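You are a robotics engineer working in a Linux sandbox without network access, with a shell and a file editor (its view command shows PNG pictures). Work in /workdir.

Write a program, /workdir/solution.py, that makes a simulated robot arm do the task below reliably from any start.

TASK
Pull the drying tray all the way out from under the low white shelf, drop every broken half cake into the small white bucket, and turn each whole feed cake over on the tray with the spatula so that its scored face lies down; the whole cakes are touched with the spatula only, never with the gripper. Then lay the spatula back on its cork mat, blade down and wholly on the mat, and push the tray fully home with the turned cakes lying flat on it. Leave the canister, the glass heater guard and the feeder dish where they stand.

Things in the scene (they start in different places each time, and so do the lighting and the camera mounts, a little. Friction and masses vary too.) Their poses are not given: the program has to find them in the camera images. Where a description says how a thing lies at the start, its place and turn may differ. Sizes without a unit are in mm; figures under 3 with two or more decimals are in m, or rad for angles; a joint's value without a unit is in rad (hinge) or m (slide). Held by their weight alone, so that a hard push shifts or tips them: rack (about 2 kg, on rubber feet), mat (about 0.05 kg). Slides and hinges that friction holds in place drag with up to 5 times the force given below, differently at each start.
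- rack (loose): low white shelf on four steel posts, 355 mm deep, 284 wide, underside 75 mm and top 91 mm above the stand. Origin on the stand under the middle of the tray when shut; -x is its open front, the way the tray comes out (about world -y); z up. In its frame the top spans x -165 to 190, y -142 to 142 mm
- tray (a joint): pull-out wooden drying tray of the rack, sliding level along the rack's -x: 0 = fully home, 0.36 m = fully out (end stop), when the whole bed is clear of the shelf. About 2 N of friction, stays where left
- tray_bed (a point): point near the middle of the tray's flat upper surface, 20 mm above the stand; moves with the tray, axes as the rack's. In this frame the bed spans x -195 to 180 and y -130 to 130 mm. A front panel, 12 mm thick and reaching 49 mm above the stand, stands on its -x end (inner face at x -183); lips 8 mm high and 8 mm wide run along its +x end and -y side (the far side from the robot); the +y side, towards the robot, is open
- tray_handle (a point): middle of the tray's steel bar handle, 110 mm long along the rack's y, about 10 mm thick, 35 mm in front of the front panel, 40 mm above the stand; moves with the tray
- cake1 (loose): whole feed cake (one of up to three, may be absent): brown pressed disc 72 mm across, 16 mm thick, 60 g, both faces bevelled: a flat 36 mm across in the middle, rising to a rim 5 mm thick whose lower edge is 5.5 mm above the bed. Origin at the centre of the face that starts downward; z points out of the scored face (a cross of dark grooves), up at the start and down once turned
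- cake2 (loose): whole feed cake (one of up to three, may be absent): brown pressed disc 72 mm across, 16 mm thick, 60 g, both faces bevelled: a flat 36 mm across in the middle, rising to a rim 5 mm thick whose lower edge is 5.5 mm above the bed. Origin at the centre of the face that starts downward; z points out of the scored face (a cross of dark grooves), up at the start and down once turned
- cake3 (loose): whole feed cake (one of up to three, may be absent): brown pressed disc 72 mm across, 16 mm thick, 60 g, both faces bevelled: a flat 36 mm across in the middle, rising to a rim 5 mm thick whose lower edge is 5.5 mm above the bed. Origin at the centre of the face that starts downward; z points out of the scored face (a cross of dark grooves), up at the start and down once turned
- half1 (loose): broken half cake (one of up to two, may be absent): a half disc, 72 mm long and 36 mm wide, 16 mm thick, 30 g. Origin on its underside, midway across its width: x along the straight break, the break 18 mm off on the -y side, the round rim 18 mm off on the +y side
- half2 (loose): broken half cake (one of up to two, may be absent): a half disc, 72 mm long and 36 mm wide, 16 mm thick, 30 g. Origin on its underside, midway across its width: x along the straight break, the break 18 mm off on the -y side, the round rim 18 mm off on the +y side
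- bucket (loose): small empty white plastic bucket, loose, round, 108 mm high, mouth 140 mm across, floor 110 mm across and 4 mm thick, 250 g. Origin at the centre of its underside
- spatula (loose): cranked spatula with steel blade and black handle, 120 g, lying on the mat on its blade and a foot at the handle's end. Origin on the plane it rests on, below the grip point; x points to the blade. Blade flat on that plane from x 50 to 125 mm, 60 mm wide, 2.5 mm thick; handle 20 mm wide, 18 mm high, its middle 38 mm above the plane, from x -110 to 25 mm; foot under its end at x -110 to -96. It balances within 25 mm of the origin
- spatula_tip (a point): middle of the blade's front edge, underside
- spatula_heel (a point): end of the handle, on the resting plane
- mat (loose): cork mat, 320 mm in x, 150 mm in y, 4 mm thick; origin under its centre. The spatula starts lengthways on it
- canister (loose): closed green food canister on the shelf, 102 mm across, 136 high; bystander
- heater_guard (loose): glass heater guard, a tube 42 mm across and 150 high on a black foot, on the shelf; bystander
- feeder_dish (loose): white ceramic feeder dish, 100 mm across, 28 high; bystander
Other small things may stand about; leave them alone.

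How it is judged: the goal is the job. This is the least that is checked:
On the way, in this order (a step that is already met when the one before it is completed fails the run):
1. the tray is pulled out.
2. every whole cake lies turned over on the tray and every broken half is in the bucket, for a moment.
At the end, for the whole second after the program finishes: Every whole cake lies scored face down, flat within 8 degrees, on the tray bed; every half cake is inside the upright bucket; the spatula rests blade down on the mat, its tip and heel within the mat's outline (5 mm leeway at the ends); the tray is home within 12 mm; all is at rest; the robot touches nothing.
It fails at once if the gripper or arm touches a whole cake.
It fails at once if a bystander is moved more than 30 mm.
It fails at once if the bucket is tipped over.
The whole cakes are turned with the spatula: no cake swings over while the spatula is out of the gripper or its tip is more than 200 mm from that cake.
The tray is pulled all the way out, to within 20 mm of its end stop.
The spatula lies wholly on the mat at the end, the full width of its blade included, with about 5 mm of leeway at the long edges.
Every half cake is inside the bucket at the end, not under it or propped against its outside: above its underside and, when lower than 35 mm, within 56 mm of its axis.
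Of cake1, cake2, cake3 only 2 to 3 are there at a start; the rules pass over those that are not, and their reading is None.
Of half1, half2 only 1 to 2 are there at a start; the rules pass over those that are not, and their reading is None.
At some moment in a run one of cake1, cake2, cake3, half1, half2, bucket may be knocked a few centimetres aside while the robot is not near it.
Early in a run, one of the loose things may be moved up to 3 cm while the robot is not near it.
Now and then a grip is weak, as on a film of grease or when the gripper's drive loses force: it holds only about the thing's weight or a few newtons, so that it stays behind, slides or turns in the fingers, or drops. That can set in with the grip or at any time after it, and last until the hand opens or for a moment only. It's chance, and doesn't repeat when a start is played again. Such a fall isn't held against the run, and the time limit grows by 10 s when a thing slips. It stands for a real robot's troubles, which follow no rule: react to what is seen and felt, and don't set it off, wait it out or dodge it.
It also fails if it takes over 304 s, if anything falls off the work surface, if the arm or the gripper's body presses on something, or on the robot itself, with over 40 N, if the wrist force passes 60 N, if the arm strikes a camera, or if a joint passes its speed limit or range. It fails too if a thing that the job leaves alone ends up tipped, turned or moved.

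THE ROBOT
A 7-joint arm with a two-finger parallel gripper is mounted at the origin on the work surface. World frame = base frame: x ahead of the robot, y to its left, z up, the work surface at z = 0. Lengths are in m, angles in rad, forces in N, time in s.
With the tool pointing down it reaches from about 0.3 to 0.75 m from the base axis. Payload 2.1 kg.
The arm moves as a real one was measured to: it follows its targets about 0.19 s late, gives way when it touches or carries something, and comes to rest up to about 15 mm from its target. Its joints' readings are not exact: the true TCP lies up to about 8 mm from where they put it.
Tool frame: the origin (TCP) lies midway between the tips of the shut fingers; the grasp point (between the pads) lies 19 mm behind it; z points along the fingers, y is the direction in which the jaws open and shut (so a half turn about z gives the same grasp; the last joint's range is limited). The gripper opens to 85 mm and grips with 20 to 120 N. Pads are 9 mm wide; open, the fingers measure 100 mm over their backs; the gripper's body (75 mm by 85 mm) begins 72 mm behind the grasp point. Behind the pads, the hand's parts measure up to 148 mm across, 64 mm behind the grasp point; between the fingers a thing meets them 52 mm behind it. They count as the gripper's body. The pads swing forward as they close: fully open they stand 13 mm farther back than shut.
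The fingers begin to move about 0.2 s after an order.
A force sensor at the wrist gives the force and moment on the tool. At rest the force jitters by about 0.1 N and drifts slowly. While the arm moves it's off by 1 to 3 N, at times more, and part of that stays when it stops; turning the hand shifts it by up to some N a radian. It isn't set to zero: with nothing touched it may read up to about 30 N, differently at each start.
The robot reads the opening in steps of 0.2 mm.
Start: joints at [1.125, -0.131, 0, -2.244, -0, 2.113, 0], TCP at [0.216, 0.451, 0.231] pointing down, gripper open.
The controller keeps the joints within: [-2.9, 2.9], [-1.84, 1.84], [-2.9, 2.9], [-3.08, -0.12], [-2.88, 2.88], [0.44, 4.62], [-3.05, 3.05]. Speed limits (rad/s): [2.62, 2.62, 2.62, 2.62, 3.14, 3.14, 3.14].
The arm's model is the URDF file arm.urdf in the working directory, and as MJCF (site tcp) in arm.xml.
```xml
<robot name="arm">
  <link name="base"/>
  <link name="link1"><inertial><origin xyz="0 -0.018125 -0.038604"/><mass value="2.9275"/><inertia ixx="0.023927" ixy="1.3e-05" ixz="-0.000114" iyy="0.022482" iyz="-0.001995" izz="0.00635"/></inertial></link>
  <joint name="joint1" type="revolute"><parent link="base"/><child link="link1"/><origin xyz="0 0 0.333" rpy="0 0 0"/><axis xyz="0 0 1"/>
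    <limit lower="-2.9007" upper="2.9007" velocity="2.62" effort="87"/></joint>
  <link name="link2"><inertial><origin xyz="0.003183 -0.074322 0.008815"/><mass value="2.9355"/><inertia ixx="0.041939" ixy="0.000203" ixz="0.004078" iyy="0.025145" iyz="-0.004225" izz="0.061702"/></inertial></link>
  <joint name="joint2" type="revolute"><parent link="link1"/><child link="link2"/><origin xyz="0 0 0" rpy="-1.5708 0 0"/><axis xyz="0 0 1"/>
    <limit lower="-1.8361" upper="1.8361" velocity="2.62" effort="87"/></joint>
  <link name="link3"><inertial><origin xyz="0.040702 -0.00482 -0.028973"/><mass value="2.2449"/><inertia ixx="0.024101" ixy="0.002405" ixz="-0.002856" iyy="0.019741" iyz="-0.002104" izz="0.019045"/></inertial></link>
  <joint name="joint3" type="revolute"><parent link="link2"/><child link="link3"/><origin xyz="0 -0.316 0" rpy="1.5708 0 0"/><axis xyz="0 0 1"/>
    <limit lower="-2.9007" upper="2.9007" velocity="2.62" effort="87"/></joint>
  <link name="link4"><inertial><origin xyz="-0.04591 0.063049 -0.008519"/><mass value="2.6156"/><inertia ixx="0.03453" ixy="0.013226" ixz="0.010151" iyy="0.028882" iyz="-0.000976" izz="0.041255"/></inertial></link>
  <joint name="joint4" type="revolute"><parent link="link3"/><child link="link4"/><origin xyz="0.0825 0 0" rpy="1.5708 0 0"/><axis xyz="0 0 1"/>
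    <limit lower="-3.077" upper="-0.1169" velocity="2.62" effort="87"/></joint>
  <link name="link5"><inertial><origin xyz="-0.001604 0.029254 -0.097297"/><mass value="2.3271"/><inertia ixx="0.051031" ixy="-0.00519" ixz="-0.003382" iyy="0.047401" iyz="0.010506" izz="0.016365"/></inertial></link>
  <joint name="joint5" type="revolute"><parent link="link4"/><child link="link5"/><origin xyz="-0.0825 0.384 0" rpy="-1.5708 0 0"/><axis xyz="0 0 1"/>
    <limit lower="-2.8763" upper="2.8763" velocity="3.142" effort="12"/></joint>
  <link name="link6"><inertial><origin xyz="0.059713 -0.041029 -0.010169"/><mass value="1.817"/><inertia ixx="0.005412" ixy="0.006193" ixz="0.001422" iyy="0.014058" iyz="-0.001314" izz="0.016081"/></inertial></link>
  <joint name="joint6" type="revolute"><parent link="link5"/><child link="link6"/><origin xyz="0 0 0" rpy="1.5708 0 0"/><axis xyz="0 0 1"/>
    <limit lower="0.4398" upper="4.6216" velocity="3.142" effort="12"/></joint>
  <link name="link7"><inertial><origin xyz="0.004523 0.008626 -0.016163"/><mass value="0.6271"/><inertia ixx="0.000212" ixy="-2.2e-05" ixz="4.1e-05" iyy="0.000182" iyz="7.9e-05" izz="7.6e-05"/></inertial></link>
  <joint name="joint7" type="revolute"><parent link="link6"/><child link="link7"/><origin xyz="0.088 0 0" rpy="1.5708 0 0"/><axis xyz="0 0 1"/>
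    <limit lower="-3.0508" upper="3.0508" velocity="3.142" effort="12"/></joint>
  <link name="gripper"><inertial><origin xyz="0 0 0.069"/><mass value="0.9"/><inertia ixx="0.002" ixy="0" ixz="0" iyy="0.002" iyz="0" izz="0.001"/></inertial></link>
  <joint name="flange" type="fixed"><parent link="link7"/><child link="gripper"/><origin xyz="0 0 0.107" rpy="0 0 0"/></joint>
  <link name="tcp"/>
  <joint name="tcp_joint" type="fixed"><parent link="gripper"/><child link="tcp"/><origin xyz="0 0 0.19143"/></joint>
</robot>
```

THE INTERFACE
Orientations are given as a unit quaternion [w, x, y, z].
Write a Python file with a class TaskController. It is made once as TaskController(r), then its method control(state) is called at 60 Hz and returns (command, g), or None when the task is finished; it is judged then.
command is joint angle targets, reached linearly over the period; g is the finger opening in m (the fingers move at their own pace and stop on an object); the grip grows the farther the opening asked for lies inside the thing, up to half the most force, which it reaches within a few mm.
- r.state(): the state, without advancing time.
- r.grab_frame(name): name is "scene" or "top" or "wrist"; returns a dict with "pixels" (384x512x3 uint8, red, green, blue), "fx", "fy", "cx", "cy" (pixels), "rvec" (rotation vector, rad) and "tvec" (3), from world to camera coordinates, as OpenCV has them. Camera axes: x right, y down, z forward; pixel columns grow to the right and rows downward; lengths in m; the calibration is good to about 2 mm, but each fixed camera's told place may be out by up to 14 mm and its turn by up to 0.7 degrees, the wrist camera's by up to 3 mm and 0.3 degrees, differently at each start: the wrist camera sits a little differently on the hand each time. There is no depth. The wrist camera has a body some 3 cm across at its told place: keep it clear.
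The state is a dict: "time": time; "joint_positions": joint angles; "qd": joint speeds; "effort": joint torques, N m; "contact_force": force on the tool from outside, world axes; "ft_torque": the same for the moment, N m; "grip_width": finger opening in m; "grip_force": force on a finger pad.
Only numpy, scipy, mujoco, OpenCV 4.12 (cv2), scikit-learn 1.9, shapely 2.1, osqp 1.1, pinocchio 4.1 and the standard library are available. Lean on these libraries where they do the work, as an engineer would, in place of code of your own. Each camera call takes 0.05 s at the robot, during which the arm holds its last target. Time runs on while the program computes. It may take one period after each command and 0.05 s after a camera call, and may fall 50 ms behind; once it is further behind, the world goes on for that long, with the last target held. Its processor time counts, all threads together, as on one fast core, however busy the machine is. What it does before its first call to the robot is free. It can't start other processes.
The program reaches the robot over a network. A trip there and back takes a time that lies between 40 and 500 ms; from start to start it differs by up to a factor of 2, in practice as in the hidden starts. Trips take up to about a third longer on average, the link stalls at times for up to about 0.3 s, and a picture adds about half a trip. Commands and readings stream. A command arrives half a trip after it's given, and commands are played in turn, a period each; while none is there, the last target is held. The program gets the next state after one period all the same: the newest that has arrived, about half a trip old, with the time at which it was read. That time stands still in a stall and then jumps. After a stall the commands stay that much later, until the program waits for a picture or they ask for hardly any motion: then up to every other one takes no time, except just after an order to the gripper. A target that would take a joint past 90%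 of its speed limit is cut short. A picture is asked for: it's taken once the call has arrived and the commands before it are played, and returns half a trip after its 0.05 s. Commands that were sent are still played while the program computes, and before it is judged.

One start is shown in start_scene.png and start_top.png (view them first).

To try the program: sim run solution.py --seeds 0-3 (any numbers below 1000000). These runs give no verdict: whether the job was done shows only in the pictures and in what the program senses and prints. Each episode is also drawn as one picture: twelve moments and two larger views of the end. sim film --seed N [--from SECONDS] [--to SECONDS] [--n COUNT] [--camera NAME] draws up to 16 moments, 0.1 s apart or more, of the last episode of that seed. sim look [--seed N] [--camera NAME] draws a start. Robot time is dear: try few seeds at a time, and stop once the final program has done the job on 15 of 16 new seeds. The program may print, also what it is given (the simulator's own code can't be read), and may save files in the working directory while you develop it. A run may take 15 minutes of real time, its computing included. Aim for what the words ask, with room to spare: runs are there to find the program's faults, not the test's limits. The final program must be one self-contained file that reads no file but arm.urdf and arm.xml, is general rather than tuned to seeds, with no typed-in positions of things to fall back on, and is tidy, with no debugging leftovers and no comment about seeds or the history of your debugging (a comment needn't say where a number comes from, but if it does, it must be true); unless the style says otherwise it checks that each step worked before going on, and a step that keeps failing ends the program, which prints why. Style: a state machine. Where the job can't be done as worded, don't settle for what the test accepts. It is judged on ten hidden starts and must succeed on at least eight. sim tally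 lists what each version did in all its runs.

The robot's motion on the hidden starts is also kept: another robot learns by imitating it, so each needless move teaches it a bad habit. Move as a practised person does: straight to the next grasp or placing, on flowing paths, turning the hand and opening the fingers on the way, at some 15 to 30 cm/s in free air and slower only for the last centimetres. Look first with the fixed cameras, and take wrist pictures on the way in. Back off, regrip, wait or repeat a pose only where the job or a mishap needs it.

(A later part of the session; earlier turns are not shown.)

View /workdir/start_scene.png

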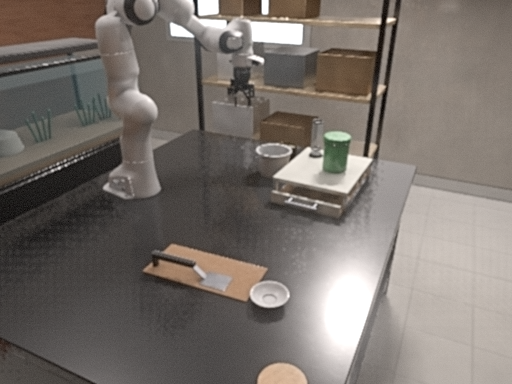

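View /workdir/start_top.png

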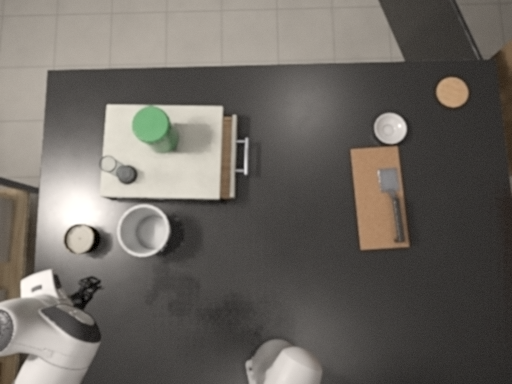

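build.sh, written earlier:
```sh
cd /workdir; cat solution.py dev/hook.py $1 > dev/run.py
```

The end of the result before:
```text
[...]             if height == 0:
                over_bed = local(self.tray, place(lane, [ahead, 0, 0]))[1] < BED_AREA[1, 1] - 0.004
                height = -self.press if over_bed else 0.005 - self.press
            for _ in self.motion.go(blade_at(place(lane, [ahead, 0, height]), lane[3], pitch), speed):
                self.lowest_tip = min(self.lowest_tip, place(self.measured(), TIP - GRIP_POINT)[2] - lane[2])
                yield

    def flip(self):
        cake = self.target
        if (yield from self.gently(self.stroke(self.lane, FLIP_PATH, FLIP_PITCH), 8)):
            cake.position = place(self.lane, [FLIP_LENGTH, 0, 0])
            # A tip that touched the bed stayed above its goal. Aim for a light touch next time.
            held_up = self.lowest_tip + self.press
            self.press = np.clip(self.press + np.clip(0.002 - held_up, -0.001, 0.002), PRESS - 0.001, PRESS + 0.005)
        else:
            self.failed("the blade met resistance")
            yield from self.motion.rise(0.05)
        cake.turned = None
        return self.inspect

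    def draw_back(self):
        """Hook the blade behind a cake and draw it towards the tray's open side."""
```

```bash
cd /workdir && sed -n 938,1000p solution.py; echo .......; sed -n 1283,1320p solution.py; echo ......; cat dev/hook.py dev/f1.py dev/f2.py dev/t6.py dev/build.sh dev/ed.py dev/verdict.py
```

```bash
cd /workdir && sim tally; ls data | tail -30; cat dev/show.py
```

```text
        return self.grip_handle

    def pull_tray(self):
        yield from self.slide(TRAVEL)
        view = self.look("top")
        self.follow_handle(self.measured())
        score, tray = view.search(view.warmth, [BED], self.tray, 0.045, [0], 0.2, 2)
        spots = [local(tray, patch.mean(0)) for patch in BedMap(view, tray).patches()]
        self.half_hint = min((x for x, y, _ in spots if y < 0 and abs(x) < 0.12), default=0.0)
        yield from self.motion.rise(0.045)
        if self.out < TRAVEL - 0.008:
            self.failed("the tray is not fully out")
            return self.grip_handle
        return self.survey

    def push_tray(self):
        yield from self.slide(0)
        self.follow_handle(self.motion.goal)
        yield from self.motion.rise(0.045)
        yield from self.motion.arrive(self.over_tray(BAR_X, BAR_GRIP[1], 0.12))
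        view = self.look("wrist")
        tray = see_tray_front(view, self.tray)
        rack = None if tray is None else see_rack(view, tray)
        if rack is not None:
            self.tray, self.rack = tray, rack
            self.log(f"the tray stands {self.out * 1000:.0f} mm out")
        if rack is None or self.out > 0.006:
            self.failed("the tray is not home")
            return self.grip_handle
        return None

    # ------------------------------------------------------------ the halves

    def survey(self):
        """Look over the bed on the way to a half."""
        self.opening = HALF_OPENING
        extra = self.failures["not all pieces are in sight"]
        yield from self.motion.arrive(self.over_tray(np.clip(self.half_hint, -0.05, 0.05), -0.04, 0.18 + 0.03 * extra))
        view = self.look("wrist")
        _, tray = view.search(view.warmth, [BED], self.tray, (0.06, 0.008), [0], 0.2, 4)
        if local(self.rack, tray[:3])[0] > 0.014 - TRAVEL:
            self.tray = tray
            self.failed("the tray is not fully out")
            return self.grip_handle
        self.tray = tray
        bed = self.see_bed(view, 0.001)
        expected = len(self.halves) + (self.drop_point is not None) or int(not self.bucket_fill)
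        halves = bed.halves(self.cakes)
        if len(halves) < expected:
            shapes = (half_shaped(patch, patch[0, 2]) for patch in bed.patches(self.cakes))
            halves += [pose for pose in shapes if pose is not None and gap([pose], halves, 0.03) > 0]
        self.log(f"on the bed: {len(self.cakes)} whole, {len(halves)} broken")
        if len(self.cakes) < 2 or len(halves) < expected:
            self.failed("not all pieces are in sight", allowed=4)
            if self.drop_point is not None:
                return self.seek_half
            if len(self.cakes) < 2 or not extra or not (halves or self.bucket_fill):
                return self.survey
        self.halves = sorted(halves, key=lambda half: np.linalg.norm(half[:2] - self.motion.goal[:2]))
        self.drop_point = None
        return self.pick_half if self.halves else self.pick_spatula

    def pick_half(self):
.......
                self.lowest_tip = min(self.lowest_tip, place(self.measured(), TIP - GRIP_POINT)[2] - lane[2])
                yield

    def flip(self):
        cake = self.target
        if (yield from self.gently(self.stroke(self.lane, FLIP_PATH, FLIP_PITCH), 8)):
            cake.position = place(self.lane, [FLIP_LENGTH, 0, 0])
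            # A tip that touched the bed stayed above its goal. Aim for a light touch next time.
            held_up = self.lowest_tip + self.press
            self.press = np.clip(self.press + np.clip(0.002 - held_up, -0.001, 0.002), PRESS - 0.001, PRESS + 0.005)
        else:
            self.failed("the blade met resistance")
            yield from self.motion.rise(0.05)
        cake.turned = None
        return self.inspect

    def draw_back(self):
        """Hook the blade behind a cake and draw it towards the tray's open side."""
        cake = self.target
        lane = np.r_[cake.position, self.ahead]
        y = local(self.tray, cake.position)[1]
        to_lip = y - BED_AREA[0, 1]
        hook, height = (min(0.052, to_lip - 0.004), 0.003) if to_lip > 0.046 else (0.040, 0.009)
        draw = 0.035 if cake.turned else max(0.02, 0.04 - y)
        pitch = next((p for p in (0.7, 0.6, 0.5)
                      if self.motion.arm.reaches(blade_at(place(lane, [hook, 0, 0.05]), lane[3], p))), 0.42)
        end = 0.046 - draw
        path = [(hook, 0.045, 0.2), (hook, height, 0.05), (end, 0.003, 0.05), (end + 0.008, 0.045, 0.1)]
        if not (yield from self.gently(self.stroke(lane, path, pitch), 10)):
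            yield from self.motion.rise(0.05)
        cake.position, cake.turned = place(lane, [-draw, 0, 0]), None
        return self.inspect
......


import pickle as _pk, time as _tm, sys as _sys
np.set_printoptions(precision=4, suppress=True, linewidth=200, legacy='1.25')
_Base = TaskController
_fits = []
_fit = View.fit
def _spy(s, image, solids, pose, *a, **k):
    r = _fit(s, image, solids, pose, *a, **k); _fits.append((_sys._getframe(1).f_code.co_name, solids, np.array(pose), r[0].copy(), r[1])); return r
View.fit = _spy
class _R:
    def __init__(s, r, c): s.r, s.c = r, c
    def state(s): return s.r.state()
    def grab_frame(s, n):
        global _fits
        f = s.r.grab_frame(n); g = dict(f); _fits = []
        g.update(name=n, st=s.r.state(), n=len(s.c._log), tag=s.c._tag, fits=_fits,
            mem={k: _pk.loads(_pk.dumps(v)) for k, v in vars(s.c).items() if isinstance(v, (np.ndarray, float))},
            cakes=[(c.position.copy(), c.turned) for c in s.c.cakes])
        s.c._fr.append(g); return f
class TaskController(_Base):
    def __init__(s, r):
        s._log, s._fr, s._tag, s._lines, s._n, s._cnt = [], [], '', [], 0, Counter()
        super().__init__(_R(r, s))
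    def log(s, t):
        s._lines.append((s.state['time'], t))
        if ' ' not in t: s._tag = t; s._n = 0; s._cnt[t] += 1
        if ' ' in t or VERBOSE: super().log(t)
    def control(s, st):
        try: out = super().control(st)
        except Exception:
            import traceback; print(traceback.format_exc()); out = None
        s._n += 1
        if out is None:
            s._tag = 'end'; s.robot.grab_frame('top')
            name = 'data/r_%s_%04d.pkl' % (_tm.strftime('%d%H%M%S'), int(abs(s._fr[0]['tvec'][2]) * 1e5) % 10000); print('saved', name)
            _pk.dump((s._log, s._fr, s._lines), open(name, 'wb'))
        else:
            out = FAULT(s, out)
            s._log.append((dict(st), out[0], out[1], s.motion.q, s._tag))
        return out
VERBOSE = False
def FAULT(s, out): return out
VERBOSE=True
def FAULT(s,out):
    t,n,c=s._tag,s._n,s._cnt
    if t=='pull_tray' and c[t]==1 and 50<n<110: return out[0],.06
    if t=='drop_half' and c[t]==1 and 75<n<110: return out[0],.05
    if t=='inspect' and c[t]==1 and 50<n<75: return out[0],.03
    return out
VERBOSE=True
def FAULT(s,out):
    t,n,c=s._tag,s._n,s._cnt
    if t=='drop_half' and c[t]==1 and 35<n<70: return out[0],.05
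    if t=='flip' and c[t]==1 and 20<n<45: return out[0],.026
    return out
import sys,time; sys.path.insert(0,'dev')
from replay import *
import solution
sh=[]; _f=View.fit
def spy(s,*a,**k):
    r=_f(s,*a,**k); sh.append(round(r[1],2)); return r
View.fit=spy
seen=set()
for fn in sorted(glob.glob('data/r_*')+glob.glob('data/p0*')+glob.glob('data/p[23]*')):
    D=pickle.load(open(fn,'rb')); f=D['top'] if isinstance(D,dict) else D[1][0]
    if f['tvec'][2] in seen: continue
    seen.add(f['tvec'][2]); v=View(f); t=time.process_time(); sh.clear(); r=find_rack(v); m=find_mat(v); print(fn[-8:],r,sh,m,find_spatula(v,m),find_bucket(v),round(time.process_time()-t,2))
ims=[]
for k,ii in (('6905',(9,10,11)),('4825',(10,11))):
  for i in ii:
    f=load(k)[1][i]; v,h=wview(f); sh.clear(); t=time.process_time(); p=see_fallen_spatula(v,f['mem']['spatula'][:4]*[1,1,0,1]+[0,0,.024 if k=='4825' else .004,0],.1,np.arange(-60,61,5)); print(p,sh,time.process_time()-t)
    f['fits']=[('x',SPATULA+[FOOT],p,p,1)] if p is not None else []; ims.append(draw(f))
cv2.imwrite('pics/m.png',tile(ims))
for pos in ((.45,-.52),(.5,-.42),(.42,-.38),(.52,-.5)):
  for side in (1,-1):
   for ah in (-.12,.12):
    yaw=ah if side>0 else ah+np.pi+.35
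    M=Motion([1.125,-.131,0,-2.244,0,2.113,0]); mx=0
    for g in (hand([.5,-.1,.15],0),hand([*pos,.15],yaw),hand([*pos,.065],yaw,0,-1.08*side)):
        for _ in M.arrive(g): M.step(); mx=max(mx,abs(M.speed).max())
    print(pos,side,M.q,wrap(A.pose(M.q)-g),round(mx,2))
cd /workdir; cat solution.py dev/hook.py $1 > dev/run.py
s=open('/workdir/solution.py').read()
def rep(a,b,new):
    global s
    i=s.index(a); j=s.index(b,i); s=s[:i]+new+s[j:]
def sub(a,b,n=1):
    global s
    assert s.count(a)==n,(a,s.count(a)); s=s.replace(a,b)
def save(): open('/workdir/solution.py','w').write(s)
import sys; sys.path.insert(0,'dev')
from replay import *
ims=[]
files=sorted(glob.glob('data/r_*'))[-int(sys.argv[1]):]
for fn in files:
    log,fr,lines=pickle.load(open(fn,'rb')); k=fn[-8:-4]
    a,b=fr[0]['pixels'],fr[-1]['pixels']
    def green(im):
        r,g,bl=im.astype('f4').transpose(2,0,1); m=blobs((g>1.2*r+8)&(g>1.1*bl+8),300); return m[0].mean(0) if m else np.zeros(2)
    va,vb=View(fr[0]),View(fr[-1]); r0=find_rack(va); vb.free[:, int(va.project(place(r0,[-.03,0,.09]))[0]):]=0; va.free=vb.free
    p=[v.fit(v.whiteness,[SHELF],r0,[.02,.02,1e-4,.1],.15)[0] for v in (va,vb)]
    print(k,'t %.0f'%lines[-1][0],lines[-1][1],'| rack moved mm',((p[1]-p[0])[:2]*1e3).round(1),'canister px',(green(b)-green(a)).round(1))
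    ins=[f for f in fr if f['tag']=='inspect'] or [fr[-2]]
    mix=b[:,:,::-1].copy(); mix[...,2]=a[...,0]
    t=[mix[60:330,40:490],draw(ins[-1],k,False)[:330],draw([f for f in fr if f['tag']=='grip_handle'][-1],k,False)[:330]]
    ims.append(np.hstack([cv2.resize(x,(x.shape[1]*230//x.shape[0],230),interpolation=cv2.INTER_AREA) for x in t]))
cv2.imwrite('pics/m.png',tile(ims,2 if len(ims)>4 else 1))
```

```text
version 1, dev/probe0.py: 6 runs, on seeds 0-5; peak wrist force 0 N, highest fall 0 mm, largest shift of a thing to be left alone 0 mm
version 2, dev/probe1.py: 2 runs, on seeds 1-2; peak wrist force 1 N, highest fall 0 mm, largest shift of a thing to be left alone 0 mm
version 3, dev/probe2.py: 4 runs, on seeds 0-3; peak wrist force 13 N, highest fall 0 mm, largest shift of a thing to be left alone 0 mm
version 4, dev/probe3.py: 2 runs, on seeds 4-5; peak wrist force 11 N, highest fall 1 mm, largest shift of a thing to be left alone 0 mm
version 5, dev/run.py: 2 runs, on seeds 0,2; peak wrist force 14 N, highest fall 82 mm, largest shift of a thing to be left alone 1 mm
version 6, dev/run.py: 4 runs, on seeds 6-9; peak wrist force 12 N, highest fall 84 mm, largest shift of a thing to be left alone 1 mm
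version 7, dev/run.py: 4 runs, on seeds 6-7,10-11; peak wrist force 12 N, highest fall 84 mm, largest shift of a thing to be left alone 1 mm
version 8, dev/runf1.py: 2 runs, on seeds 12-13; peak wrist force 11 N, highest fall 94 mm, largest shift of a thing to be left alone 1 mm
version 9, dev/runf2.py: 2 runs, on seeds 14-15; peak wrist force 10 N, highest fall 73 mm, largest shift of a thing to be left alone 0 mm
The program as it stands hasn't run.
old
p0_1799219129068.pkl
p0_1799219129116.pkl
p0_1799219129172.pkl
p0_1799219129264.pkl
p0_1799219131924.pkl
p0_1799219132343.pkl
p1_1799219537563.pkl
p1_1799219537645.pkl
p2_5401.pkl
p2_5511.pkl
p2_5605.pkl
p2_6298.pkl
p3_5744.pkl
p3_6189.pkl
r_06073902_5542.pkl
r_06074018_5564.pkl
r_06074030_6147.pkl
r_06074044_3283.pkl
r_06074322_5542.pkl
r_06074338_3283.pkl
r_06074341_8219.pkl
r_06074344_6950.pkl
r_06074544_7061.pkl
r_06074737_4825.pkl
r_06074748_6935.pkl
r_06074829_6905.pkl
import sys,pickle,cv2,numpy as np,glob
sys.path.insert(0,'/workdir')
import solution as S
def tile(ims,n=3):
    ims=list(ims)
    while len(ims)%n: ims.append(np.zeros_like(ims[0]))
    return np.vstack([np.hstack(ims[i:i+n]) for i in range(0,len(ims),n)])
def draw(f,i='',fits=True):
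    im=f['pixels'][:,:,::-1].copy(); v=S.View(f); y=28
    for name,solids,p0,p,sh in (f.get('fits',[]) if fits else []):
        P,_=v.outline(solids,p,5)
        for u in v.project(S.place(p,P)): cv2.circle(im,tuple(np.round(u).astype(int)),0,(0,0,255) if sh>.55 else (255,0,0),-1)
        cv2.putText(im,'%s %.2f'%(name,sh),(3,y),0,.4,(0,255,0),1); y+=12
    cv2.putText(im,'%s %.1f %s'%(i,f['st']['time'],f.get('tag','')),(3,14),0,.5,(0,255,255),1); return im
def load(k): return pickle.load(open(sorted(glob.glob('/workdir/data/r_*%s*'%k))[-1],'rb'))
if __name__=='__main__':
    ims=[]
    for a in sys.argv[1:]:
        k,_,idx=a.partition(':'); fr=load(k)[1]
        ims+=[draw(fr[i],i) for i in (eval(idx) if idx else range(len(fr))) if i<len(fr)]
    cv2.imwrite('pics/m.png',tile(ims,3 if len(ims)<=9 else 4))
```

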